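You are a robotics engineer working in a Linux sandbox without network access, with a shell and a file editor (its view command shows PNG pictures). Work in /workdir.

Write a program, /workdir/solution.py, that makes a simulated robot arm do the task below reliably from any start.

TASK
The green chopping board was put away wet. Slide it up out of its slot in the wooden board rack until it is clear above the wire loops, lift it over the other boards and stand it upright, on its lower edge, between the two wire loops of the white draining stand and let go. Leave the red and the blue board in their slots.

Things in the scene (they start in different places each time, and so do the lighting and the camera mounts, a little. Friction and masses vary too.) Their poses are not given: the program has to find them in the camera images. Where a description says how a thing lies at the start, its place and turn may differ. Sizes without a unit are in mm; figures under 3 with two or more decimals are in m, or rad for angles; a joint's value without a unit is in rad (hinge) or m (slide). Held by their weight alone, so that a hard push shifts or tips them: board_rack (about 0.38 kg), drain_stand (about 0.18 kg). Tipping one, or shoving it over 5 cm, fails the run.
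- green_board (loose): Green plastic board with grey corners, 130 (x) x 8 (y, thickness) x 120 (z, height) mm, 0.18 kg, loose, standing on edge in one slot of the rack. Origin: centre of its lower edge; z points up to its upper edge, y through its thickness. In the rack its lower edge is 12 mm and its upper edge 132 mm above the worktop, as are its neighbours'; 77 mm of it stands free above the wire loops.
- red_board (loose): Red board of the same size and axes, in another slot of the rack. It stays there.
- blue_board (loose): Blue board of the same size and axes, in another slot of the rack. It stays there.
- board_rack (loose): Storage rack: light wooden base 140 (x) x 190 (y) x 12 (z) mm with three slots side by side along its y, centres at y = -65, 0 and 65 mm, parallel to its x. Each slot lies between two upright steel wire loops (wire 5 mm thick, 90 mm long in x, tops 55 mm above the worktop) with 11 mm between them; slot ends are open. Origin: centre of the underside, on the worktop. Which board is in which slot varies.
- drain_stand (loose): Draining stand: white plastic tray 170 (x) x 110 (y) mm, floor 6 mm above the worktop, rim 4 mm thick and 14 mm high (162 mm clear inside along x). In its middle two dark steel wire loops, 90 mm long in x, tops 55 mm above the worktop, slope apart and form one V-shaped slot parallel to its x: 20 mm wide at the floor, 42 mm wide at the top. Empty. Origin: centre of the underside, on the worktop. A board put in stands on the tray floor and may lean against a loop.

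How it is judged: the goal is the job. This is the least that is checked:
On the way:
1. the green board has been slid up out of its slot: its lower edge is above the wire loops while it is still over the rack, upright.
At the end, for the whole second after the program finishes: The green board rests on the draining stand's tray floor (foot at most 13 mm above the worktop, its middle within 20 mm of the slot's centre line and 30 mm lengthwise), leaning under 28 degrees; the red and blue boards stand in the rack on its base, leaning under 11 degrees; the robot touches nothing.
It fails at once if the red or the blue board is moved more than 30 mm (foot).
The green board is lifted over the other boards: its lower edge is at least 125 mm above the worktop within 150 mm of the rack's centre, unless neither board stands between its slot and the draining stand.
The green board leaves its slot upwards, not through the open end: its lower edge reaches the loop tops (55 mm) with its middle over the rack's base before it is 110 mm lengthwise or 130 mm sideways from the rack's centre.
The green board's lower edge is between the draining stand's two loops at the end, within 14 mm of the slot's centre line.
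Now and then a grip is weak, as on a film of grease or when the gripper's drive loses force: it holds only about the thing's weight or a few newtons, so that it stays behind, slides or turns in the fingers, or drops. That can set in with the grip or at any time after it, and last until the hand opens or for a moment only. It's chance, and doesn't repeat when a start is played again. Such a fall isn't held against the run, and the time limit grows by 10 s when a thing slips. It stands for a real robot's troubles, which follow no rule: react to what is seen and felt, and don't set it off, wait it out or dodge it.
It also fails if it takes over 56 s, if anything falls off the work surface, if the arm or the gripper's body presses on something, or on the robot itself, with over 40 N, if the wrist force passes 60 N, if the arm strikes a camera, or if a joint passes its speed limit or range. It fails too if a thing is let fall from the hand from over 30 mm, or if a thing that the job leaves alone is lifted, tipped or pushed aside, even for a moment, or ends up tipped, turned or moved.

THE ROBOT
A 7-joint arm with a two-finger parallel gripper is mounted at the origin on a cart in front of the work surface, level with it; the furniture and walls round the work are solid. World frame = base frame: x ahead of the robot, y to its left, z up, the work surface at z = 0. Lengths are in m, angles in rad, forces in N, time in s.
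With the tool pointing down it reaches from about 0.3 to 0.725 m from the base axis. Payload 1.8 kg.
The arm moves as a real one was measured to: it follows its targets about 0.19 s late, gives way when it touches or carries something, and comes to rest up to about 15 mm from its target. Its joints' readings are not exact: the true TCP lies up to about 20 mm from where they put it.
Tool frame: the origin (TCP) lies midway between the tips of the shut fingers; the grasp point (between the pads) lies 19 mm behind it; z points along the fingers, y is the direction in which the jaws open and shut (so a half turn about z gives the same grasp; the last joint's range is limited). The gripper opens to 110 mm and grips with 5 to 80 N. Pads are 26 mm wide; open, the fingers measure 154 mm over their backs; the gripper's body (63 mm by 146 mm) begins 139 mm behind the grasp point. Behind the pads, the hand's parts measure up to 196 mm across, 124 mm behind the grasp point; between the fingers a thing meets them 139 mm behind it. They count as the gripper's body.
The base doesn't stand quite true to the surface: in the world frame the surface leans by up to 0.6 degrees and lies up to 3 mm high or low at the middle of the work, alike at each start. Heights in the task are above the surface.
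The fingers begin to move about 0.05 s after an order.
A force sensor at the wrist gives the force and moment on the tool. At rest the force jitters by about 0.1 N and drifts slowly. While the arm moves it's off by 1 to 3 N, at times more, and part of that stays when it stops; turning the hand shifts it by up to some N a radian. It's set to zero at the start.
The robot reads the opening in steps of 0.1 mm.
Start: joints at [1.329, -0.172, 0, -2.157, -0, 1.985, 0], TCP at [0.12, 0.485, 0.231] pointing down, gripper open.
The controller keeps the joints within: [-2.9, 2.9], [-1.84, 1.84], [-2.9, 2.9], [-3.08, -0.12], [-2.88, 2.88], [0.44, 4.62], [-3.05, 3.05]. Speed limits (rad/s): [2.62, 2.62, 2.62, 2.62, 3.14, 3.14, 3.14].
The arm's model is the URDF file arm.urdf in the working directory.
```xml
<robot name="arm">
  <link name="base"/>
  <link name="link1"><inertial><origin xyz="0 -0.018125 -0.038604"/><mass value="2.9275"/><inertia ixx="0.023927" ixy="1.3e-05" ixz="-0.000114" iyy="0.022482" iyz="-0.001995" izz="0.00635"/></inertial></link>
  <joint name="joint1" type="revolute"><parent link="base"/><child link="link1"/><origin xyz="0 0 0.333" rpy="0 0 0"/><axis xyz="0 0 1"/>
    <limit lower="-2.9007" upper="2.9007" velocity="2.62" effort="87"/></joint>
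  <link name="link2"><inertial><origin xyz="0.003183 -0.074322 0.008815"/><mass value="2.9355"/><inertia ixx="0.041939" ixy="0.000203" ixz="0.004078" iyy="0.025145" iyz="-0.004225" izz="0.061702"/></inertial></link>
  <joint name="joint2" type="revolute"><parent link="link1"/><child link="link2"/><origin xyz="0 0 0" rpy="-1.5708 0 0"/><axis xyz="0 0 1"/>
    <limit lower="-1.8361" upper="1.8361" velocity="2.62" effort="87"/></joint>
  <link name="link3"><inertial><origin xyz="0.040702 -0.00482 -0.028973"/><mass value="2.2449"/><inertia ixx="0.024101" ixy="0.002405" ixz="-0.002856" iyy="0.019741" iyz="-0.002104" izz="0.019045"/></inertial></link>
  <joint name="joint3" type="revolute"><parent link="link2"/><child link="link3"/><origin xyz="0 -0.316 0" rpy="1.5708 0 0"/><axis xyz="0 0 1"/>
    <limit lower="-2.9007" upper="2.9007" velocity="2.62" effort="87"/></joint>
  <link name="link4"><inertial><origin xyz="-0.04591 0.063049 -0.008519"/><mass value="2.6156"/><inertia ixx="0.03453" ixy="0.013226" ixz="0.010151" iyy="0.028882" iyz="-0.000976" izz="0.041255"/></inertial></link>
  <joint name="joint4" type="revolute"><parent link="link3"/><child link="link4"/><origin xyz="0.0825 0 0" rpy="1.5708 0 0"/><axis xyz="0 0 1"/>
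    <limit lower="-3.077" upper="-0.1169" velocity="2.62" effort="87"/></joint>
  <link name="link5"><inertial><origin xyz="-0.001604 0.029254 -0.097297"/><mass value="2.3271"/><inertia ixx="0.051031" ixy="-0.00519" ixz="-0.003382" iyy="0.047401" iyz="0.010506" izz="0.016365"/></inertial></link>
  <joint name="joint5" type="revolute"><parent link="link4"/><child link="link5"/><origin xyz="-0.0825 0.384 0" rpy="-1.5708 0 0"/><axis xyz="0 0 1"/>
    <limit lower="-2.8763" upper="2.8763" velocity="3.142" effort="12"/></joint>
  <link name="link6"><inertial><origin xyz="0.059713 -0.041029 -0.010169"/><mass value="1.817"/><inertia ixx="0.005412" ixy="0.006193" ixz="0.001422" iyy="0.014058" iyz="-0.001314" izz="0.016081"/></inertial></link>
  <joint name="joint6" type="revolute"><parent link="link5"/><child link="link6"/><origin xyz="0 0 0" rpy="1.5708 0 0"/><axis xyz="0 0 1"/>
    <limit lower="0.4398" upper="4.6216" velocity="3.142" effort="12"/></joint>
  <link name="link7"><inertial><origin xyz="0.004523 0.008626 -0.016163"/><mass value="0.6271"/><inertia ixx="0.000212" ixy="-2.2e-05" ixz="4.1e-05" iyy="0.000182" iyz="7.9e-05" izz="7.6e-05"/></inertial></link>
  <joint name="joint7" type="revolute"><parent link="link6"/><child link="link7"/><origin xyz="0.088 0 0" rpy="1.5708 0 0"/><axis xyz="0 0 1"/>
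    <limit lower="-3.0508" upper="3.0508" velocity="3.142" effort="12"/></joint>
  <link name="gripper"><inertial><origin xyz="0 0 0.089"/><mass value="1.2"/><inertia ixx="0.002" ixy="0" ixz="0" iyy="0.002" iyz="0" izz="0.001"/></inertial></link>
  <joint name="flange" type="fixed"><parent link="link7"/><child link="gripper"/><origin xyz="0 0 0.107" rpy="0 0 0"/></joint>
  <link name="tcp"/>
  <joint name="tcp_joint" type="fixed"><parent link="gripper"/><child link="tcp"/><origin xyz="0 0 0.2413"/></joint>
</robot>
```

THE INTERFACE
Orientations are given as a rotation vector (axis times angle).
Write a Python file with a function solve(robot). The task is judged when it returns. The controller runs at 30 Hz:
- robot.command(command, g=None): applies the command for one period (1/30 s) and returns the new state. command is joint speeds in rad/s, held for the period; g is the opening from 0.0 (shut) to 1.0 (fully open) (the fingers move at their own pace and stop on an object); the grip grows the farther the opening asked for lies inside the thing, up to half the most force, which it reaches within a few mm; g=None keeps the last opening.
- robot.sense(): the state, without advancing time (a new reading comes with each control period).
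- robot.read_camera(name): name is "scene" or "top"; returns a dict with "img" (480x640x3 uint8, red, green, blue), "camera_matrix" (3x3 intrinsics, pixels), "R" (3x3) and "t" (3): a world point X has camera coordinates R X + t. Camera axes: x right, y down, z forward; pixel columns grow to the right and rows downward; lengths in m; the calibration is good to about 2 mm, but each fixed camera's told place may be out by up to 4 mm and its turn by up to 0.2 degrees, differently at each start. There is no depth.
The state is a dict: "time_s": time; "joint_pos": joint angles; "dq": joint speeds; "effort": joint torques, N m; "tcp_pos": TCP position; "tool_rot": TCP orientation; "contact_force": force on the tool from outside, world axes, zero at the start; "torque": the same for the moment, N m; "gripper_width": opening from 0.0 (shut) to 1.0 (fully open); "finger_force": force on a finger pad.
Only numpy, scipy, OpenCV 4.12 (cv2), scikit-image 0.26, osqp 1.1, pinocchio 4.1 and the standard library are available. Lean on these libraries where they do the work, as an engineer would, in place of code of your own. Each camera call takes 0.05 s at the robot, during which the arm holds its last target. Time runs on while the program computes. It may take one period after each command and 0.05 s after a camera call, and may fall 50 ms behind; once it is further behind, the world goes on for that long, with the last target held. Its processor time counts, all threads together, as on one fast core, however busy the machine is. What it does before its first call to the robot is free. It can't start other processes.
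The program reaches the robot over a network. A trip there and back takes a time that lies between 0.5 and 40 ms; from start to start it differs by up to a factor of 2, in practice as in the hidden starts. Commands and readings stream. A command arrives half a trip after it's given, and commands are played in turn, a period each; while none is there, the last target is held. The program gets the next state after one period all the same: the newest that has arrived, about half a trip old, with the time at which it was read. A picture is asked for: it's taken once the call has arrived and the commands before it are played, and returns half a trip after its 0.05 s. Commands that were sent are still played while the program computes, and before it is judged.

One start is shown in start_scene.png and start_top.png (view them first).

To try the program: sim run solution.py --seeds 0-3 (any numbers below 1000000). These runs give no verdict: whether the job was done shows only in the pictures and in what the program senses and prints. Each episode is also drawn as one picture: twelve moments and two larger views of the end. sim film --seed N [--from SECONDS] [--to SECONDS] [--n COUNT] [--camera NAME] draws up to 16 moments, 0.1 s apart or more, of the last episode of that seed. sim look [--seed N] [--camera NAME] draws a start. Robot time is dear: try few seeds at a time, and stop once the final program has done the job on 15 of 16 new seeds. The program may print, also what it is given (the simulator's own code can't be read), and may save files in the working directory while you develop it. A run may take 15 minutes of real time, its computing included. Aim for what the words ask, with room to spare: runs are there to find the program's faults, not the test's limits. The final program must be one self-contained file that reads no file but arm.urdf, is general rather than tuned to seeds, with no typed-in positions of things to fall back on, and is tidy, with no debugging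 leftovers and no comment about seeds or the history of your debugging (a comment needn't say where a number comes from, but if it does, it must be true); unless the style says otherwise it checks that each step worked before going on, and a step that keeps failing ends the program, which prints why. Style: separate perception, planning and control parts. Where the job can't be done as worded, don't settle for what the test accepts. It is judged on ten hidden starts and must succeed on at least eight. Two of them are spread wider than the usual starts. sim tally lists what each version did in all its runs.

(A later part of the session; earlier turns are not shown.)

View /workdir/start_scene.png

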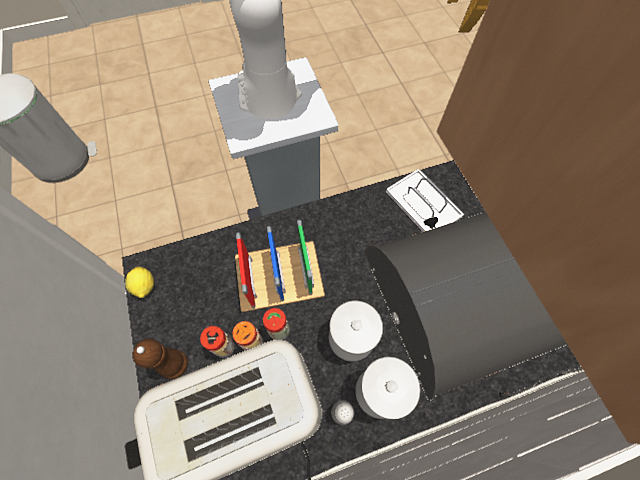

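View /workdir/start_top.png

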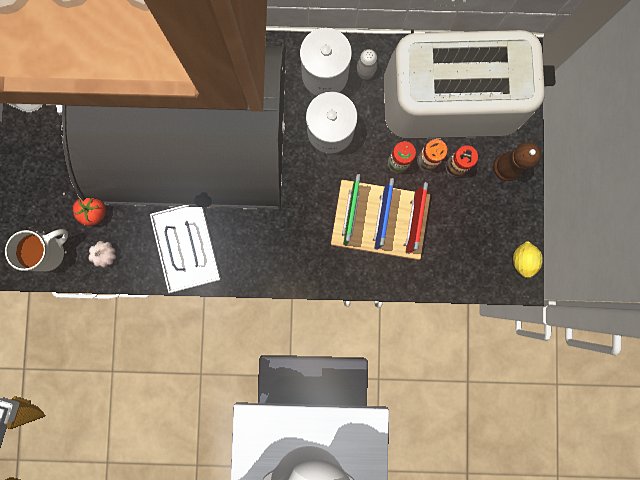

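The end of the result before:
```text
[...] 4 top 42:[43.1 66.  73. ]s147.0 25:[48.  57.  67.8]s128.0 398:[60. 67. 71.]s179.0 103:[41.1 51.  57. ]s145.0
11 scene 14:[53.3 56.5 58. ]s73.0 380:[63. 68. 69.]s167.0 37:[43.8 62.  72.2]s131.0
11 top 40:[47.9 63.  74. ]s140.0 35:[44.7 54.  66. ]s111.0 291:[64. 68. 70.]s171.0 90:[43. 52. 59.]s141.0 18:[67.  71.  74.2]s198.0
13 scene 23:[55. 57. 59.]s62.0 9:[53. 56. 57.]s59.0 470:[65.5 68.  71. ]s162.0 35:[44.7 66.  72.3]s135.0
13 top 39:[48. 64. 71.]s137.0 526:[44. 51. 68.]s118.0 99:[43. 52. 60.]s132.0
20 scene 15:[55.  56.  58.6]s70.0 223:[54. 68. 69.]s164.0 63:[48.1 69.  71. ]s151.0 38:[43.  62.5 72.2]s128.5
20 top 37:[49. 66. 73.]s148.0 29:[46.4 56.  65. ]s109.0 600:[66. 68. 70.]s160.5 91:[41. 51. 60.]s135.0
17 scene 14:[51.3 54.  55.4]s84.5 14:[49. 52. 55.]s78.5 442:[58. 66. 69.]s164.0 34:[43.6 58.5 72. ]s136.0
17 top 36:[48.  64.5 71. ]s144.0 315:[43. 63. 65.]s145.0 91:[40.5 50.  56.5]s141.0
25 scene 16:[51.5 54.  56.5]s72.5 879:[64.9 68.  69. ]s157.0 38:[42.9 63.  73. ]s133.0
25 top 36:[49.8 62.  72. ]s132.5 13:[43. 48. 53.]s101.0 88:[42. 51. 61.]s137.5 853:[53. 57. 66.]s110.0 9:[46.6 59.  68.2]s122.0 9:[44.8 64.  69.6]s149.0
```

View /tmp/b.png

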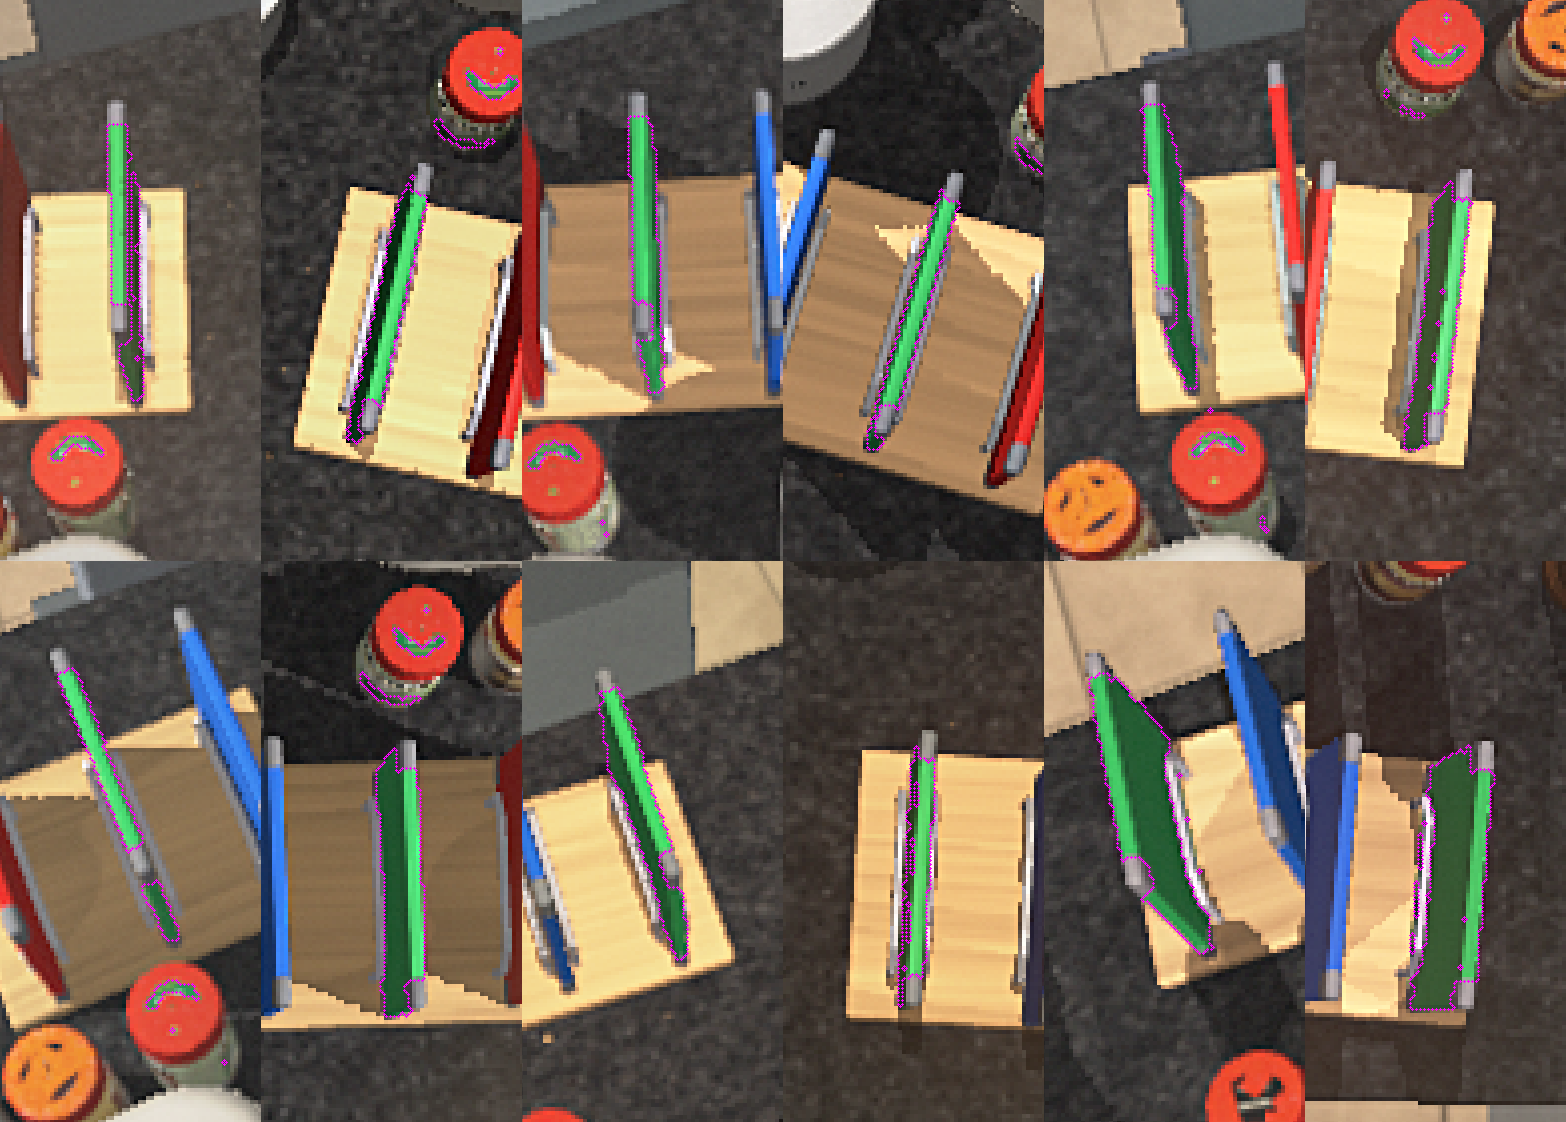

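```bash
cd /workdir; python3 - <<'E'
s=open('solution.py').read()
def cut(a,b,new=''):
    global s
    i=s.index(a);j=s.index(b,i);s=s[:i]+new+s[j:]
def rep(a,b):
    global s
    assert a in s,a
    s=s.replace(a,b)
cut('def largest_cluster','def outline(mask)','''def largest_region(mask):
    labels, _ = ndimage.label(mask)
    return mask & (labels == np.bincount(labels[mask], minlength=1).argmax())


def regions_within(mask, area):
    """The mask's regions that lie mostly inside the area."""
    labels, count = ndimage.label(mask)
    return np.r_[False, ndimage.mean(area, labels, np.arange(1, count + 1)) > 0.5][labels]


''')
cut('def clear_of_wires','def spot_stand','''class BoardView:
    """The green board's convex outline in one picture, less what the given shapes may hide."""

    DIRECTIONS = np.array([[np.cos(a), np.sin(a)] for a in np.radians(np.arange(0, 360, 6))])

    def __init__(self, picture, mask, hiding=()):
        self.picture = picture
        points = outline(mask)
        visible = np.ones(len(points), bool)
        for shape in hiding:
            visible &= distance_outside(points, picture.project(shape)) > 2
        reach = points @ self.DIRECTIONS.T
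        usable = visible[reach.argmax(axis=0)]
        self.directions, self.extents = self.DIRECTIONS[usable], reach.max(axis=0)[usable]
        self.points = points[visible & (distance_outside(points, points) > -1.2)][::2]

    def distances(self, board, camera_change=np.zeros(6)):
        """Pixels by which the outline's points and extents lie outside a board at that pose."""
        corners = self.picture.corrected(camera_change).project(transform(board, BOARD_GREEN))
        return np.r_[distance_outside(self.points, corners),
                     self.extents - (corners @ self.directions.T).max(axis=0)]


def spot_board(pictures, masks):
    """Pose of the board from its masks in both pictures, with no guess to start from."""
    if min(mask.sum() for mask in masks) < 60:
        raise JobFailed("the green board is not to be seen in both cameras")
    views = [BoardView(picture, mask) for picture, mask in zip(pictures, masks)]
    eyes = [picture.pose.translation for picture in pictures]
    a, b = (view.picture.rays(view.points.mean(axis=0))[0] for view in views)
    along = np.linalg.lstsq(np.c_[a, -b], eyes[1] - eyes[0], rcond=None)[0]
    centre = (eyes[0] + along[0] * a + eyes[1] + along[1] * b) / 2
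    to_foot = make_pose(-BOARD_CENTRE)

    def misfit(middle, tolerance):
        return softened(np.concatenate([v.distances(middle * to_foot) for v in views]), tolerance)

    def refined(middle):
        return nudged(middle, fit(lambda change, tolerance: misfit(nudged(middle, change), tolerance),
                                  [0.02] * 3 + [0.2] * 3))

    angles = np.radians(np.arange(-90, 90, 15))
    guesses = sorted((make_pose(centre, yaw, roll=roll) for yaw, roll in product(angles, angles)),
                     key=lambda middle: np.sum(misfit(middle, 5.0) ** 2))
    best = min(map(refined, guesses[:3]), key=lambda middle: np.sum(misfit(middle, 1.0) ** 2))
    if np.median(np.abs(misfit(best, 1.0))) > softened(2.0, 1.0):
        raise JobFailed("the green area in the pictures does not match the board")
    return best * to_foot


''')
cut('    @staticmethod\n    def fit_free_board','    def held_board')
cut('        masks = [largest_cluster','        spread = ([0.02, 0.02, 0.002','''        greens = [solid(picture.green(), 8) for picture in pictures]
        rough = spot_board(pictures, [largest_region(green) for green in greens])
        board = make_pose((*transform(rough, BOARD_CENTRE)[:2], RACK_FLOOR), yaw_of(rough))
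        stand = spot_stand(pictures[1])
        views = []
        for name, picture, green in zip(self.CAMERAS, pictures, greens):
            mask = regions_within(green, grown(picture.silhouette(transform(board, BOARD_GREEN)), 4))
            mask |= largest_region(green)
            self.other_green[name] = grown(picture.green() & ~grown(mask, 3), 2)
            self.other_ochre[name] = picture.ochre()
            views.append((BoardView(picture, mask), StandView(picture, stand)))

        def misfit(parameters, tolerance):
            board_change, stand_change, *camera_changes = parameters.reshape(4, 6)
            parts = []
            for (green, tray), change in zip(views, camera_changes):
                parts += [softened(green.distances(nudged(board, board_change), change), tolerance),
                          tray.misfit(nudged(stand, stand_change), change, tolerance)]
            return np.concatenate(parts)

''')
rep('self.fit_free_board(','spot_board(')
cut('    def saturation(self','    def green(self','''    def ochre(self):
        """Saturation where the hue is that of the fingers, and zero elsewhere."""
        hue, saturation, value = cv2.split(cv2.cvtColor(self.image, cv2.COLOR_RGB2HSV))
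        return np.where((hue >= 11) & (hue <= 27) & (value > 30), saturation, 0.0)

''')
rep('picture.saturation(11, 27)','picture.ochre()')
cut('        return solid(picture.green() & ~self.other','    def held_board','''        """The largest green region that is no part of the furnishings, and pieces beside it."""
        green = solid(picture.green() & ~self.other_green[name], 8)
        return regions_within(green, grown(largest_region(green), 35))

''')
cut('        points = outline(self.board_mask("scene"','        pivot =','''        mask = self.board_mask("scene", picture)
        if mask.sum() < 60:
            return None
        view = BoardView(picture, mask, [transform(hand, f) for f in finger_shapes(BOARD_THICKNESS)])
''')
cut('            shape = transform(nudged(pivot','        slips =','''            return view.distances(nudged(pivot, change) * from_pivot)

''')
rep('''        points = outline(mask)
        points = points[(points - back) @ (tip - back) > 0]
''','''        points = outline(mask)
''')
rep('''        if len(points) < 30:
''','''        points = points[((points - back) @ (tip - back) > 0) & (distances(shift) < 5)]
        if len(points) < 30:
''')
rep('[0.008] * 7','[0.012] * 7')
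open('solution.py','w').write(s)
E
export OMP_NUM_THREADS=1; python3 /tmp/t1.py; python3 /tmp/t2.py
```

```text
data/s0.pkl 0.31 [ 510.8 -129.3   11.6   -0.8   -0.1  -16.5] [484.  288.1   1.2  -0.    0.    7.6] again [  1.1  -0.5 -10.2   0.1  -0.4   0.2] [-0.7 -0.   0.2] [ 0.3  2.5  1.1 -2.3 -0.3 -0.3] [-0.2  1.4 -1.6 -2.  -0.4  0.5]
data/s1.pkl 0.3 [ 522.7 -255.1   11.5   -0.6    0.    16. ] [469.4 153.9  -1.2  -0.   -0.   -3.2] again [-0.  -0.2 -3.7  0.   0.3 -0. ] [ 0.1 -0.2  0.1] [ 1.  -1.1  0.   0.9  0.4 -0.6] [ 1.3 -0.6 -1.3  0.7  1.4  0.7]
data/s11.pkl 0.29 [547.  -92.8  11.4  -0.4  -0.1 -16.2] [463.1 281.   -0.1   0.   -0.  -12.8] again [  7.6  -0.4 -17.1   0.   -3.5   0.3] [0.  0.1 0.1] [ 0.2  0.3  0.6 -0.5 -0.6 -0.2] [ 0.2 -0.  -1.3 -0.2 -0.2  0.5]
data/s13.pkl 0.27 [ 531.  -169.9   11.1   -0.8   -0.    -8.1] [467.2 284.5   1.    0.1   0.1 -17.5] again [ 0.6 -0.5 -6.6 -0.  -1.7  0.3] [-0.3  0.   0.3] [-0.   0.7 -0.1 -1.1 -0.4  0.5] [-0.2  0.7 -0.2 -1.1 -0.1 -0.2]
data/s17.pkl 0.27 [489.3 -56.7  10.8  -0.1  -0.   -4.2] [464.9 300.8  -0.5  -0.   -0.    3.8] again [ 1.1 -0.2 -9.9 -0.2 -0.5 -0.1] [-0.2 -0.1  0. ] [ 0.1 -0.3 -0.5  0.2 -0.3  0.3] [ 0.1 -0.  -1.1 -0.1 -0.5 -0.1]
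data/s2.pkl 0.27 [ 482.2 -256.7   11.4   -0.9    0.   -13.8] [479.5 261.1  -0.1   0.   -0.  -15.4] again [ 0.5 -1.  -7.3  0.1  0.2  0.2] [-0.6  0.   0.1] [-0.2  0.8 -2.  -0.8 -0.3  0.1] [-0.6  1.4  0.6 -2.  -0.9  0.1]
data/s20.pkl 0.25 [ 539.8 -164.3   10.    -0.8    0.     0.8] [474.  176.4   1.4  -0.1   0.1  16.7] again [ 0.  -0.1 -2.6 -0.1 -0.4  0.1] [-0.8 -0.8 -0.3] [-0.7 -0.2 -0.3 -0.3 -0.5  0.7] [-0.6 -0.3 -0.2  0.2 -1.3 -0.7]
data/s23.pkl 0.25 [ 498.8 -110.8   11.6   -0.3   -0.   -13.4] [477.5 313.2  -0.6   0.1  -0.   -9.8] again [  1.   -0.4 -10.4   0.   -0.2   0.1] [-0.4  0.2  0.1] [-0.1  1.2 -1.1 -1.1 -0.5  0.1] [-0.5  0.9 -0.9 -1.4 -1.   0.2]
data/s25.pkl 0.29 [ 478.4 -307.3   12.2   -1.     0.    -4.4] [472.9 102.   -1.8  -0.   -0.    9.8] again [-1.3  1.   8.  -0.3  1.  -0.2] [ 0.1 -0.2  0. ] [ 0.3  0.4 -0.4 -0.3 -0.4 -0.9] [ 0.1  0.5 -1.5 -0.6 -0.3  1.1]
data/s3.pkl 0.23 [ 526.6 -219.    11.3   -0.9    0.     3.1] [467.1 220.7  -0.3   0.    0.  -11.8] again [-0.1 -0.4 -6.1  0.1  0.5  0.1] [-0.5 -0.   0.1] [-0.4 -0.6 -1.4  0.1 -0.7  0.3] [-0.5  0.   0.5 -0.1 -1.1 -0.1]
data/s30.pkl 0.35 [ 477.8 -350.8   10.7   -0.8    0.     3.6] [474.  233.1   0.1  -0.1   0.  -13.5] again [ 0.1 -0.7 -4.7  0.2  0.  -0.1] [-0.1 -1.1 -0.1] [-1.7 -0.9  1.1  0.4 -2.5 -0.6] [-0.7 -1.2 -1.6  1.6 -1.2  0.9]
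data/s4.pkl 0.32 [ 544.2 -118.3   12.1   -0.6   -0.1  -14.2] [473.7 257.8  -0.7   0.    0.  -11.4] again [  1.8  -0.9 -22.    0.2  -3.2   0.5] [-0.5 -0.1 -0.1] [ 0.7  0.9  0.8 -0.9  0.  -0.6] [ 0.6  0.5 -1.8 -0.9  0.3  0.9]
data/s5.pkl 0.32 [ 505.3 -198.2   12.3   -1.1   -0.    -6.7] [466.8 215.3  -0.7   0.    0.1 -15.9] again [  3.1  -0.9 -10.9   0.2  -0.9  -0.1] [-0.3 -0.1  0.1] [ 0.6  0.2  0.6 -0.5 -0.3 -0.7] [ 0.6 -0.  -1.2  0.1  0.2  1. ]
[ 11.8   5.4  -4.4  -1.9  28.2 -13.3   0.   -5.   -3.   -6.1]
1 scene [-2.5 -3.6] [ 0.1 -1.2] [-15.5   3.8 -10.7]
2 scene [-0.8  2.7] [-0.1  0.7] [-11.1   0.8 -12.8]
2 top [-0.7  1.7] [-0. -0.] [-11.1   0.8 -12.8]
3 scene [-0.1  1.2] [0.  1.1] [-11.1   0.8 -12.8]
3 top [-0.4  0.2] [-0.4  0.1] [-11.1   0.8 -12.8]
4 scene [-2.1  1. ] [0.1 1.3] [ -8.3   5.6 -12.3]
4 top [-0.2  2. ] [-0.8  1.2] [ -8.3   5.6 -12.3]
5 scene [-1.9  0.4] [0.  0.6] [ -7.3   9.7 -10.8]
6 scene [-0.5  0.2] [0.1 0.4] [ -7.4   9.6 -10.8]
7 scene [-1.6  0.5] [0.2 2.1] [ -4.6   8.5 -12.4]
8 scene [-1.4 -3.5] [-0.7 -1.5] [ -4.6   8.6 -12.4]
9 scene [-0.5 -1.1] [-0.4 -0.6] [ -4.6   8.6 -12.3]
10 scene [-0.3 -0.3] [-0.2 -0.3] [ -5.1  10.2 -10.8]
11 scene [ 0.5 -1.7] [ 0.3 -1.2] [-15.6   4.6 -10.7]
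[ -0.1   2.6  12.2  -2.   20.4 -21.2  -0.    0.9  -1.9  -4.1]
1 scene [-1.7 -2.5] [ 0.1 -0.6] [-11.8   4.1  -8.1]
2 scene [-0.2  2.9] [0.2 0.4] [ -6.7   0.9 -11.3]
2 top [-0.3  0.8] [-0.2 -0.1] [ -6.7   0.9 -11.3]
3 scene [-0.4  0.7] [-0.1  0.4] [ -6.8   1.  -11.3]
3 top [0.2 0.2] [0.  0.1] [ -6.8   1.  -11.3]
4 scene [-0.2  1.1] [-0.   1.2] [ -4.2   7.6 -11. ]
4 top [-0.   1.2] [0.1 0.5] [ -4.2   7.6 -11. ]
5 scene [-0.9 -0.3] [-0.1  0.5] [-3.5 12.  -8.1]
6 scene [-0.2 -0.7] [-0.1 -0.1] [-3.5 11.9 -8.1]
7 scene [ 0. -1.] [ 0.  -0.6] [-1.2 12.7 -8.2]
8 scene [ 0.1 -0.9] [ 0.1 -0.5] [-11.8   4.6  -8.1]
[ -1.2   6.1  13.8   0.4  20.6 -19.5   0.    0.9  -2.5  -5.6]
1 scene [-1.5 -1.9] [-0.  -0.8] [-10.8   4.3 -10.1]
2 scene [-0.1  3.1] [0.2 0.4] [ -5.7   0.5 -12.7]
2 top [-0.1  0.9] [ 0.1 -0. ] [ -5.7   0.5 -12.7]
3 scene [-0.1  1.1] [-0.1  0.7] [ -5.7   0.6 -12.7]
3 top [-0.2  0. ] [-0.2 -0.1] [ -5.7   0.6 -12.7]
4 scene [-0.6  1. ] [-0.1  1.1] [ -3.1   6.8 -12.4]
4 top [-0.2  1.6] [-0.1  0.9] [ -3.1   6.8 -12.4]
5 scene [-1.1  0. ] [-0.3  0.5] [ -2.3  11.3 -10.2]
6 scene [ 0.4 -0.1] [0.3 0.3] [ -2.3  11.2 -10.2]
7 scene [-0.3 -1.2] [-0.2 -0.8] [  0.   11.8 -10.2]
8 scene [ 0.3 -1. ] [ 0.2 -0.6] [-10.8   4.8 -10.1]
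```

```bash
cd /workdir; cat > /tmp/t4.py <<'E'
import sys;sys.path.insert(0,'/tmp')
from t1 import *
import solution as S
items=[]
for f in sorted(glob.glob('data/s*.pkl')):
    d,_=pickle.load(open(f,'rb'));P=Perception(R(d));b,s=P.survey()
    items.append((b,[BoardView(p:=P.picture(n),P.board_mask(n,p)) for n in P.CAMERAS]))
for b,vs in items:
    for v in vs:v.e0=v.extents.copy()
def res(x):
    gx,gz,ch,bias,th=x[:5]/1e3
    S.BOARD_GREEN=mirrored((.065-ch,th,0),(.065,th,ch),(.065,th,.12-gz),(.065-gx,th,.12));r=[]
    for (b,vs),c in zip(items,x[5:].reshape(-1,6)/1e3):
        for v in vs:v.extents=v.e0+bias*1e3;r.append(softened(v.distances(nudged(b,c)),.8))
        r.append(c/[.02,.02,.0005,.03,.003,.1])
    return np.concatenate(r)
for ch in (.5,4):
  x0=np.r_[13,13,ch,0,4,np.zeros(6*len(items))];o=least_squares(res,x0,max_nfev=25);print(o.x[:5].round(2).tolist(),np.sum(res(x0)**2),o.cost*2)
sets=[]
for e in range(3):
    log,pics=pickle.load(open(f'data/e2_{e}.pkl','rb'));r=R(pics[0][0]);P=Perception(r);P.survey();K=Kinematics()
    for i,(d,s) in enumerate(pics):
        r.d=d
        for n in d:
            if i==0 or n=='top' and i not in(2,3,4):continue
            K.add_sighting(s['joint_pos'],*P.fingers(n,K.forward(s['joint_pos']),s['gripper_width']*.11))
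    sets.append(K)
for tool,sag in((0,0),(1,0),(0,1),(1,1)):
    def rr(x):
        r=[]
        for K,e in zip(sets,x[10:].reshape(3,10)):
            r+=[(v.project(transform(K.forward(q-sag*x[3:10]*1e-3*pin.computeGeneralizedGravity(K.model,K.data,q),e*([.012]*7+[.003]*3)),GRASP_POINT+tool*x[:3]*.005))-px)/.3 for q,v,px in K.sightings]
        return np.r_[np.concatenate(r),x]
    o=least_squares(rr,np.zeros(40));print(tool,sag,'rms',np.std(o.fun[:-40]*.3).round(2),o.x[:3]*5,o.x[3:10].round(2).tolist());print(o.x[10:].reshape(3,10)*([12]*7+[3]*3))
E
OMP_NUM_THREADS=1 python3 /tmp/t4.py
```

```text
[14.6, 46.01, 15.27, -0.06, 3.64] 587.2654983323832 255.7199887725538
[14.6, 46.01, 15.27, -0.06, 3.64] 557.0480780380183 255.7199910802384
0 0 rms 0.57 [0. 0. 0.] [0.0, 0.0, 0.0, 0.0, 0.0, 0.0, 0.0]
[[ 17.5  15.6 -11.6  10.1  36.6 -23.2   0.   -6.3  -3.4  -7.2]
 [  0.5   2.7  12.5   4.3  23.4 -25.4   0.   -1.4  -2.2  -9.3]
 [ -2.5   3.3  15.8   4.4  21.7 -24.8   0.    0.1  -2.5  -9.2]]
1 0 rms 0.51 [1.3 1.5 6.5] [-0.0, 0.0, -0.0, 0.0, 0.0, -0.0, 0.0]
[[ 13.   16.   -5.8  11.9  35.5 -18.7  -0.5 -11.9  -1.9  -4.3]
 [ -2.1   5.1  14.8   6.4  25.1 -20.5   0.4  -7.   -0.4  -5.7]
 [ -4.9   5.2  18.2   5.9  23.  -19.4   0.2  -5.5  -0.8  -5.7]]
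0 1 rms 0.51 [0. 0. 0.] [0.0, -0.92, -0.72, 1.41, -0.22, -0.47, 0.0]
[[ 23.4   4.7 -13.5   9.5  33.4  -0.6  -0.   -0.3  -5.2  -7.2]
 [  4.7   5.9  13.    9.7  17.   -5.6   0.    4.5  -3.7  -5.1]
 [  1.5   5.4  16.    9.7  16.1  -5.5   0.    6.   -3.9  -5.2]]
1 1 rms 0.44 [4.4 3.8 4. ] [-0.0, -1.35, -0.9, 1.59, -0.02, 0.48, 0.0]
[[15.4 17.3  0.7 12.3 21.8  5.4  0.9 -4.9 -2.  -2.2]
 [ 4.   6.6 16.8  6.2 12.   3.8 -0.3  0.2 -0.7 -3. ]
 [ 0.8  5.8 19.7  6.1 11.3  3.8 -0.6  1.8 -0.9 -3.2]]
```

```bash
cd /workdir; cat > devtail.py <<'E'

import pickle, hashlib
np.set_printoptions(precision=1,suppress=True,linewidth=200)
_solve=solve
_ps=lambda T:np.r_[T.translation*1e3,np.degrees(pin.rpy.matrixToRpy(T.rotation))]
class _R:
    def __init__(s,r):s.r=r;s.log=[];s.pics=[];s.ev=[]
    def sense(s):return s.r.sense()
    def command(s,v,g=None):
        st=s.r.command(v,g);s.log.append((v,g,st));return st
    def read_camera(s,n):
        c=s.r.read_camera(n);s.pics.append((n,c,s.r.sense()));return c
def solve(robot):
    r=_R(robot)
    def wrap(cls,name,show):
        f=getattr(cls,name)
        def g(self,*a,**k):
            o=f(self,*a,**k);s=r.sense();print('%.1f'%s['time_s'],name,*show(self,a,o))
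            if cls is Perception and name!='fingers':r.ev.append((name,len(r.pics),[x.homogeneous for x in a],None if o is None else [x.homogeneous for x in (o if isinstance(o,tuple) else [o])]))
            return o
        setattr(cls,name,g)
    wrap(Perception,'survey',lambda s,a,o:map(_ps,o))
    wrap(Perception,'look_again',lambda s,a,o:('board in stand',_ps(o[1].actInv(o[0])),'stand moved',_ps(a[0].actInv(o[1]))[[0,1,5]]))
    wrap(Perception,'held_board',lambda s,a,o:['None'] if o is None else(_ps(o),'change',_ps(a[1].actInv(o)),'w %.1f ff %.0f'%(r.sense()['gripper_width']*110,r.sense()['finger_force'])))
    wrap(Perception,'fingers',lambda s,a,o:[a[0],None if o is None else o[1]-o[0].project(transform(a[1],GRASP_POINT))])
    try:_solve(r)
    finally:
        k=hashlib.md5(np.asarray(r.pics[0][1]['t']).tobytes()).hexdigest()[:6];print('LOG',k)
        pickle.dump((r.log,r.pics,r.ev),open(f'data/run_{k}.pkl','wb'))
E
cat > run.sh <<'E'
cat solution.py devtail.py $2 > dev.py; sim run dev.py --seeds $1 | tee /tmp/out.txt
awk '/^seed [0-9]+:/{s=$2;sub(":","",s)} /LOG/{system("mv data/run_"$2".pkl data/r"s".pkl")}' /tmp/out.txt
E
bash run.sh 2
```

```text
seed 2: ran (30.51 s, 0.32 s of it while the program computed)
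  peaks (forces smoothed over 0.04 s; joint_speed as a share of its limit): {'wrist_N': 15.41, 'joint_speed': 0.39}
  printed:
    0.5 survey [ 482.2 -256.7   11.4   -0.9    0.   -13.8] [479.5 261.1  -0.1   0.   -0.  -15.4]
    3.5 fingers scene [-1.8 -1.3]
    6.0 fingers scene [-0.9  0.6]
    6.0 fingers top [-0.1  1.4]
    8.9 fingers scene [1.6 0.8]
    9.0 fingers top [-2.   0.5]
    11.1 fingers scene [2.8 1. ]
    15.7 held_board [ 480.2 -254.1   49.4    0.1    2.9  -14.1] change [-4.7 -0.4  8.5 -0.4  3.2 -0.3] w 6.1 ff 40
    19.5 held_board [477.4 265.3  95.1   0.7  -0.7 -15.7] change [-0.2  0.1 11.6  0.2 -0.1  0. ] w 6.1 ff 40
    21.1 held_board [457.9 267.2  18.4   0.5  11.9 -15.2] change [-14.7  -0.1   1.8   0.3  11.8   0.1] w 6.1 ff 40
    The board did not reach the tray floor; lifting it to try again.
    22.6 held_board [461.  260.3  72.8  -0.1   3.  -15.3] change [ 12.2   0.9  -2.2   0.4 -10.1   0.1] w 6.1 ff 40
    24.2 held_board [460.  264.5  17.7   0.6  10.3 -14.9] change [-13.5  -0.5   3.5  -0.2  10.6   0. ] w 6.1 ff 40
    The board did not reach the tray floor; lifting it to try again.
    25.6 held_board [466.5 258.5  72.1   0.1   1.4 -15. ] change [12.   1.1 -4.4  0.3 -9.4  0.2] w 6.1 ff 40
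    27.8 held_board [460.7 267.7  18.3   1.4  12.  -14.1] change [-16.2  -0.2   5.8  -0.2  12.4   0.3] w 6.1 ff 40
    The board did not reach the tray floor; lifting it to try again.
    Stopped: the board does not go down into the stand's slot.
    LOG a797d3
seed 2 drawn, picture: /workdir/pics/film_19_2.png
1 run
```

```bash
cd /workdir; cat > /tmp/show.py <<'E'
import sys;sys.path.insert(0,'/tmp')
from t1 import *
log,pics,ev=pickle.load(open(f'data/r{sys.argv[1]}.pkl','rb'))
P=Perception(R({n:c for n,c,s in pics[:2]}));P.survey();tl=[]
for name,i,a,o in ev:
    if name!='held_board':continue
    P.robot.d={'scene':pics[i-1][1]};p=P.picture('scene');B=pin.SE3(a[1]);im=cv2.resize(p.image,None,fx=5,fy=5,interpolation=0)
    for T,col in((B,(255,255,0)),(pin.SE3(o[0]) if o else B,(255,0,255))):
        cv2.polylines(im,[cv2.convexHull(np.round(p.project(transform(T,BOARD_GREEN))*5+2).astype(np.int32))],True,col)
    tl.append(cv2.getRectSubPix(im,(451,701),tuple(np.round(p.project(transform(B,BOARD_CENTRE))*5))))
cv2.imwrite('/tmp/b.png',np.hstack(tl[:4])[...,::-1])
if len(sys.argv)>2:
  for v,g,s in log[::int(sys.argv[4])]:
    if float(sys.argv[2])<s['time_s']<float(sys.argv[3]):print('%.2f'%s['time_s'],s['tcp_pos']*1e3,s['contact_force'],'%.1f %.1f %.0f'%(g*110,s['gripper_width']*110,s['finger_force']))
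E
python3 /tmp/show.py 2 12.4 21.3 3
```

View /tmp/b.png

```text
12.49 [ 484.1 -269.9  162.8] [-1.  -1.6  0.5] 36.0 36.0 0
12.59 [ 484.3 -268.   154.1] [-1.4 -1.3 -0.1] 36.0 36.0 0
12.69 [ 484.6 -265.8  143.3] [-1.2 -0.8  0.9] 36.0 36.0 0
12.79 [ 484.6 -265.5  131.7] [-0.7  0.4  0.6] 36.0 36.0 0
12.89 [ 484.7 -266.9  120.6] [-1.7  0.4 -0.5] 36.0 36.0 0
12.99 [ 485.2 -268.4  110.5] [-1.1 -0.9  0.2] 36.0 36.0 0
13.09 [ 486.  -268.7  101.5] [-1.  -0.4 -0. ] 36.0 36.0 0
13.19 [ 486.6 -268.4   93.7] [-0.7 -1.2 -0.6] 36.0 36.0 0
13.29 [ 486.5 -268.4   87.5] [-0.9  0.3 -0.3] 36.0 36.0 0
13.39 [ 485.9 -269.1   83.6] [-0.8 -0.4 -0.8] 36.0 36.0 0
13.49 [ 485.4 -270.1   82.1] [-1.3 -0.5 -0.3] 36.0 36.0 0
13.59 [ 485.2 -270.9   82.1] [-1.7 -0.8 -0.1] 36.0 36.0 0
13.69 [ 485.1 -271.2   82.1] [-1.  -0.5  0. ] 36.0 36.0 0
13.79 [ 485.1 -271.    82.1] [-1.1 -0.6 -0.1] 36.0 36.0 0
13.89 [ 485.2 -270.9   82.1] [-1.1 -0.4  0. ] 30.9 35.5 0
13.99 [ 485.3 -270.8   82.1] [-1.1 -0.4 -0.1] 25.7 31.5 0
14.09 [ 485.3 -270.7   82.1] [-1.  -0.5 -0.1] 20.6 26.4 0
14.19 [ 485.3 -270.7   82.1] [-1.1 -0.4 -0.1] 15.4 21.2 0
14.29 [ 485.3 -270.7   82.1] [-1.  -0.5 -0.2] 10.3 16.2 0
14.39 [ 485.3 -270.7   82.1] [-1.  -0.6 -0.1] 5.1 11.0 0
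14.49 [ 485.7 -270.    82. ] [-0.7 -0.4  0.1] 0.0 6.2 40
14.59 [ 485.8 -269.8   82. ] [-1.8 -0.2  0.9] 0.0 6.1 40
14.69 [ 485.8 -269.8   82. ] [-1.6 -0.2  0.7] 0.0 6.1 40
14.79 [ 485.8 -269.8   82. ] [-1.7 -0.4  0.8] 0.0 6.1 40
14.89 [ 485.8 -269.8   82. ] [-1.7 -0.3  0.2] 0.0 6.1 40
14.99 [ 485.9 -269.7   82.2] [-1.4 -0.5 -2. ] 0.0 6.1 40
15.09 [ 486.  -269.1   83.6] [-2.1  0.  -2.4] 0.0 6.1 40
15.19 [ 485.9 -269.4   88.7] [-1.3  0.6 -3.3] 0.0 6.1 40
15.29 [ 486.3 -270.3   97.5] [-1.6 -0.2 -1.7] 0.0 6.1 40
15.39 [ 487.4 -270.2  106.9] [-1.6 -0.9 -0.7] 0.0 6.1 40
15.49 [ 488.  -269.   112.5] [-1.7 -0.3 -0.5] 0.0 6.1 40
15.59 [ 487.6 -268.8  113.6] [-1.2 -1.4 -1.3] 0.0 6.1 40
15.78 [ 483.8 -267.7  110. ] [-1.2 -0.7 -1.6] 0.0 6.1 40
15.88 [ 482.3 -267.2  108.3] [-1.8 -0.6 -2. ] 0.0 6.1 40
15.97 [ 482.3 -267.2  108.2] [-1.3 -0.6 -1.8] 0.0 6.1 40
16.07 [ 483.2 -268.3  109.7] [-1.6 -0.3 -2.9] 0.0 6.1 40
16.18 [ 484.8 -270.3  116.6] [-1.5  0.3 -4.5] 0.0 6.1 40
16.27 [ 485.5 -270.6  132.8] [-1.  -0.4 -3.8] 0.0 6.1 40
16.38 [ 486.  -271.9  158.8] [-0.5 -0.8 -2. ] 0.0 6.1 40
16.48 [ 486.2 -272.9  190.3] [-0.8 -1.2 -2.8] 0.0 6.1 40
16.57 [ 485.1 -273.5  220.8] [-0.9 -2.2 -1.1] 0.0 6.1 40
16.68 [ 483.1 -273.   244.6] [-2.7 -0.9 -0.4] 0.0 6.1 40
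16.77 [ 481.8 -271.1  258.9] [-2.8 -1.3 -0.2] 0.0 6.1 40
16.88 [ 482.2 -268.4  263.9] [-1.7 -1.6  0.1] 0.0 6.1 40
16.98 [ 483.4 -264.5  262.7] [-0.8 -1.1 -1.8] 0.0 6.1 40
17.07 [ 483.6 -259.4  260. ] [-0.7 -0.8 -1.7] 0.0 6.1 40
17.18 [ 483.9 -250.   257.9] [-2.4 -3.7 -2.3] 0.0 6.1 40
17.27 [ 485.5 -228.3  257.3] [-0.5 -3.  -1.5] 0.0 6.1 40
17.38 [ 488.1 -189.6  258.6] [-0.6 -0.1 -1.7] 0.0 6.1 40
17.48 [ 489.3 -136.3  261.2] [-1.4 -4.  -3.9] 0.0 6.1 40
17.57 [486.9 -75.9 263.8] [ 1.1  0.5 -1.7] 0.0 6.1 40
17.68 [482.  -19.1 264.9] [-3.3 -0.4 -2.2] 0.0 6.1 40
17.77 [478.6  35.3 265.5] [-2.  -1.2 -3.5] 0.0 6.1 40
17.88 [476.3  90.  264.6] [-2.   1.1 -1.7] 0.0 6.1 40
17.98 [475.2 141.6 263.5] [-3.7  0.8 -1.4] 0.0 6.1 40
18.07 [474.9 185.6 262.8] [-1.9  1.8 -0.7] 0.0 6.1 40
18.18 [477.2 220.2 262.4] [ 0.2  0.7 -1.9] 0.0 6.1 40
18.27 [480.1 243.  261.7] [-0.6  2.3 -1.5] 0.0 6.1 40
18.38 [483.3 254.5 260.9] [-0.8  1.1 -1. ] 0.0 6.1 40
18.48 [483.8 256.6 257.8] [-0.6  0.3 -1.7] 0.0 6.1 40
18.57 [483.  256.  251.7] [-1.   0.5 -1.5] 0.0 6.1 40
18.68 [483.5 256.6 238.2] [-1.3 -0.8  0.6] 0.0 6.1 40
18.77 [484.  257.4 215.3] [ 0.3  1.6 -0.4] 0.0 6.1 40
18.88 [482.6 256.8 186.3] [-1.1 -0.6 -3.6] 0.0 6.1 40
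18.98 [480.6 255.3 159.8] [-1.   0.3 -5.2] 0.0 6.1 40
19.07 [480.5 254.7 143.9] [-2.2 -1.2 -5.5] 0.0 6.1 40
19.18 [482.6 255.9 141.3] [-1.5 -0.1 -3.3] 0.0 6.1 40
19.27 [485.5 257.6 146.6] [-0.8 -1.  -2.2] 0.0 6.1 40
19.38 [488.  259.1 153.2] [-1.2  0.1 -2. ] 0.0 6.1 40
19.56 [487.7 258.7 156.2] [-1.  -0.3 -2.1] 0.0 6.1 40
19.66 [485.6 257.6 154.6] [-1.  -0.4 -2. ] 0.0 6.1 40
19.76 [484.1 256.7 152.7] [-1.3 -0.7 -1.5] 0.0 6.1 40
19.86 [483.1 256.3 150.4] [-1.7 -0.8 -2. ] 0.0 6.1 40
19.96 [482.5 256.5 147.5] [-1.4 -0.2 -2.2] 0.0 6.1 40
20.06 [483.2 257.4 143.9] [-1.5 -0.4 -1.4] 0.0 6.1 40
20.16 [484.1 258.1 139.4] [-1.  -0.3 -1.3] 0.0 6.1 40
20.26 [484.3 258.  133.7] [-0.9 -0.  -1.5] 0.0 6.1 40
20.36 [484.  257.5 126.2] [-1.3 -0.9 -1.6] 0.0 6.1 40
20.46 [483.5 257.2 115.9] [-1.4  0.2 -0.6] 0.0 6.1 40
20.56 [482.9 256.8 102.9] [-1.3 -0.2 -1.6] 0.0 6.1 40
20.66 [482.3 256.3  89.1] [-1.1  0.3 -1.5] 0.0 6.1 40
20.76 [482.3 255.9  77.5] [-3.5  0.1  2.8] 0.0 6.1 40
20.86 [484.5 258.7  77.6] [-1.5 -0.8 -0.7] 0.0 6.1 40
20.96 [484.9 259.   77.3] [-2.1 -0.5  1.2] 0.0 6.1 40
21.06 [484.8 259.   77.3] [-1.4 -0.1  0.6] 0.0 6.1 40
21.24 [484.7 258.9  77.3] [-1.  -0.2  0.6] 0.0 6.1 40
```

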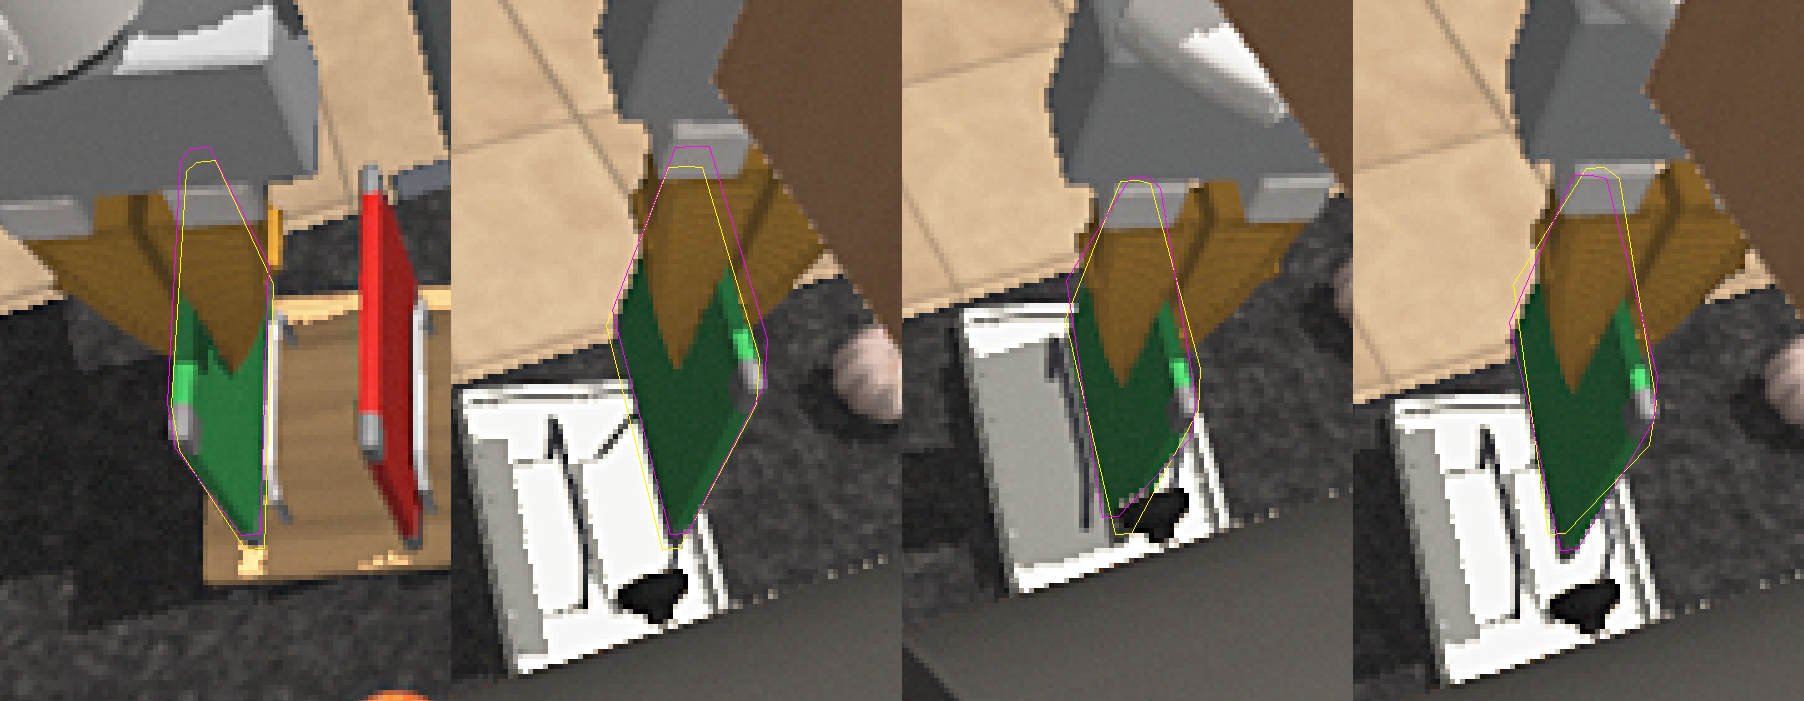

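```bash
cd /workdir; cat > /tmp/ed.py <<'E'
s=open('/workdir/solution.py').read()
def cut(a,b,new=''):
    global s
    i=s.index(a);j=s.index(b,i);s=s[:i]+new+s[j:];save()
def rep(a,b):
    global s
    assert a in s,a
    s=s.replace(a,b);save()
def save():open('/workdir/solution.py','w').write(s)
E
PYTHONPATH=/tmp python3 - <<'E'
from ed import *
rep('GREY_CORNER = 0.013','GREY_CORNER = 0.0145')
rep('''BOARD_GREEN = mirrored((BOARD_LENGTH / 2, BOARD_THICKNESS / 2, 0.0),
''','''BOARD_FOOT = mirrored((BOARD_LENGTH / 2, 0.0, 0.0))
BOARD_GREEN = mirrored((BOARD_LENGTH / 2 - GREY_CORNER, BOARD_THICKNESS / 2, 0.0),
                       (BOARD_LENGTH / 2, BOARD_THICKNESS / 2, GREY_CORNER),
''')
rep('transform(board, BOARD_GREEN)[:, 2].min()','transform(board, BOARD_FOOT)[:, 2].min()')
E
export OMP_NUM_THREADS=1; python3 /tmp/t1.py | cut -c1-175
cat > /tmp/id.py <<'E'
import sys;sys.path.insert(0,'.')
from mock import *
np.set_printoptions(precision=2,suppress=True,linewidth=220)
L=[[(t,s) for x,q,s,t in pickle.load(open(f'data/e2_{e}.pkl','rb'))[0]] for e in range(2)]
log=pickle.load(open('data/r2.pkl','rb'))[0];T=np.array([1.329,-.172,0,-2.157,0,1.985,0])+np.cumsum([l[0] for l in log],0)/30;L.append([(t,l[2]) for t,l in zip(T,log)][:370])
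for l in L:
  T=np.array([x[0] for x in l]);tt=np.array([x[1]['time_s'] for x in l])
  for lag in(2,2.25,2.5,2.75,3,3.25):
    A=[];b=[]
    for i in range(6,len(l)):
        if tt[i]-tt[i-5]>.18:continue
        s=l[i][1];k=int(lag);q=T[i-k]*(1-lag+k)+T[i-k-1]*(lag-k);qm=s['joint_pos'];tau=s['effort']-pin.nonLinearEffects(m,D,qm,s['dq'])
        J=pin.computeFrameJacobian(m,D,qm,G,pin.LOCAL_WORLD_ALIGNED);e=q-qm;v=-s['dq']
        A.append(np.c_[np.diag(e),J[:3].T@J[:3]@e,J[3:].T@J[3:]@e,np.diag(v),J[:3].T@J[:3]@v,J[3:].T@J[3:]@v,np.eye(7)]);b.append(tau)
    A=np.vstack(A);b=np.hstack(b);w=np.linalg.lstsq(A,b,rcond=None)[0];print(lag,np.std(A@w-b).round(3),w[:18].round(1))
E
python3 /tmp/id.py
```

```text
data/s0.pkl 0.31 [ 511.7 -129.1   10.6   -0.6   -0.   -16.5] [484.6 287.8   2.   -0.    0.    7.6] again [-0.  -0.4 -4.4 -0.  -0.1  0.1] [-0.7 -0.   0.2] [ 0.3  2.1  1.3 -2.3 
data/s1.pkl 0.3 [ 523.9 -253.6   10.3   -0.    -0.    15.5] [469.5 154.   -0.5  -0.   -0.   -3.2] again [-0.5 -0.6 -3.6 -0.1  0.2  0.2] [ 0.  -0.2  0.1] [ 0.9 -1.7 -0.7  1.   
data/s11.pkl 0.29 [551.7 -93.9  11.3  -0.3  -0.  -16.2] [463.2 281.2  -0.1   0.    0.  -12.8] again [  2.2  -0.5 -15.1  -0.   -3.3   0.3] [-0.   0.1  0.1] [ 0.2  0.3  0.3 -0.5
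data/s13.pkl 0.26 [ 529.7 -169.3   11.2   -0.6   -0.1   -8. ] [467.1 284.5   0.9   0.1   0.1 -17.5] again [ 0.8 -0.3 -2.7 -0.  -1.4  0.2] [-0.3  0.   0.3] [-0.   0.8 -0.1 -1.1
data/s17.pkl 0.24 [495.3 -57.4  10.3  -0.2   0.   -4.7] [465.4 300.5   0.1  -0.   -0.    3.8] again [-1.5 -0.1 -6.9 -0.2 -1.6  0.3] [-0.2 -0.1  0. ] [ 0.1 -0.4 -0.3  0.2 -0.2 
data/s2.pkl 0.3 [ 483.1 -255.9   10.8   -0.3    0.   -13.8] [480.  260.7   0.6   0.   -0.  -15.4] again [-1.1 -0.5 -2.6  0.   1.   0.1] [-0.6  0.   0.1] [-0.2  0.6 -1.7 -0.7 -
data/s20.pkl 0.25 [ 538.6 -163.9   10.5   -0.6    0.     0.9] [474.  176.4   0.9  -0.1   0.1  16.6] again [-0.2 -0.2 -3.3 -0.1  0.2 -0. ] [-0.9 -0.8 -0.2] [-0.6  0.1 -0.1 -0.4
data/s23.pkl 0.26 [ 499.9 -110.8   10.4   -0.2   -0.   -13.4] [477.9 312.9   0.3   0.    0.   -9.7] again [-0.2 -0.2 -4.7 -0.   0.   0.1] [-0.3  0.3  0.1] [-0.2  0.7 -0.9 -0.9
data/s25.pkl 0.28 [ 478.8 -306.2   11.6   -0.4    0.    -4.3] [473.1 102.   -1.2  -0.   -0.    9.8] again [-0.9 -0.3 -1.  -0.   0.9  0. ] [ 0.2 -0.2  0. ] [ 0.3  0.1 -0.5 -0.3
data/s3.pkl 0.27 [ 526.  -218.6   11.7   -0.7    0.     3.1] [467.3 220.5  -0.5   0.    0.  -11.7] again [-0.7 -0.3 -4.7  0.1  1.   0. ] [-0.6 -0.   0.1] [-0.4 -0.3 -1.1 -0.  
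data/s30.pkl 0.34 [ 477.7 -349.8   11.2   -0.5    0.     3.6] [474.5 233.5  -0.   -0.1   0.  -13.5] again [-0.1 -0.6 -2.9  0.1  0.1 -0. ] [-0.1 -1.  -0.1] [-1.5 -0.6  1.1  0.2
data/s4.pkl 0.28 [ 546.7 -118.7   10.2   -0.5   -0.   -14.1] [475.3 256.9   1.2  -0.    0.  -11.4] again [  0.2  -0.7 -13.3   0.   -3.1   0.5] [-0.4 -0.1  0. ] [ 0.8  0.3  1.1
data/s5.pkl 0.24 [ 508.2 -197.7   10.6   -0.6   -0.    -6.8] [467.7 215.    0.5   0.    0.1 -15.8] again [ 0.1 -0.3 -2.5 -0.  -0.4  0.1] [-0.3 -0.1  0.1] [ 0.4 -0.3  0.5 -0.4 
2 0.111 [ 38.4  24.8  50.1  25.1  34.4  24.1   9.5 347.4  12.7   6.2   6.4   1.    6.2   4.4   3.    1.4  37.    1.9]
2.25 0.101 [ 39.7  25.8  50.4  25.5  34.5  24.5   9.8 372.7  13.7   6.1   6.7   2.2   6.3   4.2   2.9   1.4  37.3   1.9]
2.5 0.1 [ 40.8  27.   50.8  25.6  34.4  25.   10.  400.2  14.5   5.9   7.    3.4   6.2   3.9   2.7   1.4  37.5   1.9]
2.75 0.113 [ 41.6  28.3  51.3  25.4  34.3  25.5  10.  429.7  15.1   5.7   7.4   4.6   6.1   3.6   2.6   1.3  37.5   1.9]
3 0.138 [ 41.8  29.8  51.9  24.7  34.3  26.1   9.9 460.2  15.5   5.4   7.7   5.8   5.9   3.4   2.5   1.2  37.1   1.8]
3.25 0.165 [ 41.5  31.4  52.5  23.8  34.2  26.7   9.6 484.4  15.5   5.    8.    6.7   5.7   3.1   2.3   1.1  35.7   1.6]
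2 0.132 [ 27.8  24.   57.2  20.2  33.4  24.5   9.5 327.6  10.5   5.    6.1   4.5   5.2   4.5   3.2   1.4  36.2   1.7]
2.25 0.119 [ 30.5  25.3  56.9  21.7  33.6  24.9   9.7 349.4  11.6   5.2   6.5   5.    5.5   4.3   3.1   1.4  36.5   1.7]
2.5 0.112 [ 33.4  26.8  56.5  23.2  33.7  25.4   9.8 373.6  12.8   5.3   6.9   5.6   5.8   4.    3.    1.4  36.8   1.8]
2.75 0.117 [ 36.2  28.5  56.4  24.5  33.7  25.7   9.8 400.1  14.    5.4   7.4   6.2   6.    3.8   2.8   1.3  36.9   1.8]
3 0.135 [ 38.9  30.3  56.5  25.4  33.5  26.1   9.5 428.5  15.1   5.5   7.9   7.    6.2   3.5   2.7   1.2  36.8   1.9]
3.25 0.16 [ 40.5  32.4  56.7  26.   33.3  26.3   9.2 452.2  16.    5.3   8.4   7.7   6.2   3.2   2.5   1.1  35.8   1.8]
2 0.16 [ 31.1  22.4  46.9  18.5  32.9  19.2  10.  320.1  11.6   5.3   5.6   6.8   4.8   4.4   2.2   1.3  35.2   2. ]
2.25 0.138 [ 33.7  24.   51.1  20.8  33.6  20.9  10.3 342.4  12.5   5.5   6.    7.    5.4   4.2   2.3   1.4  35.4   2. ]
2.5 0.122 [ 36.6  25.8  55.4  23.5  34.2  22.4  10.6 365.9  13.5   5.8   6.4   7.2   6.    4.1   2.4   1.3  35.3   2.1]
2.75 0.121 [ 39.6  28.1  60.   26.4  34.5  23.7  10.8 389.9  14.3   6.1   6.9   7.3   6.7   3.8   2.4   1.3  34.9   2.1]
3 0.142 [ 42.7  30.9  64.4  29.5  34.7  24.7  10.9 413.   14.9   6.3   7.5   7.4   7.4   3.6   2.3   1.2  34.    2. ]
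3.25 0.174 [ 45.1  34.1  67.9  32.2  34.7  25.2  11.  431.3  15.3   6.3   8.1   7.2   7.9   3.3   2.1   1.2  32.3   2. ]
```

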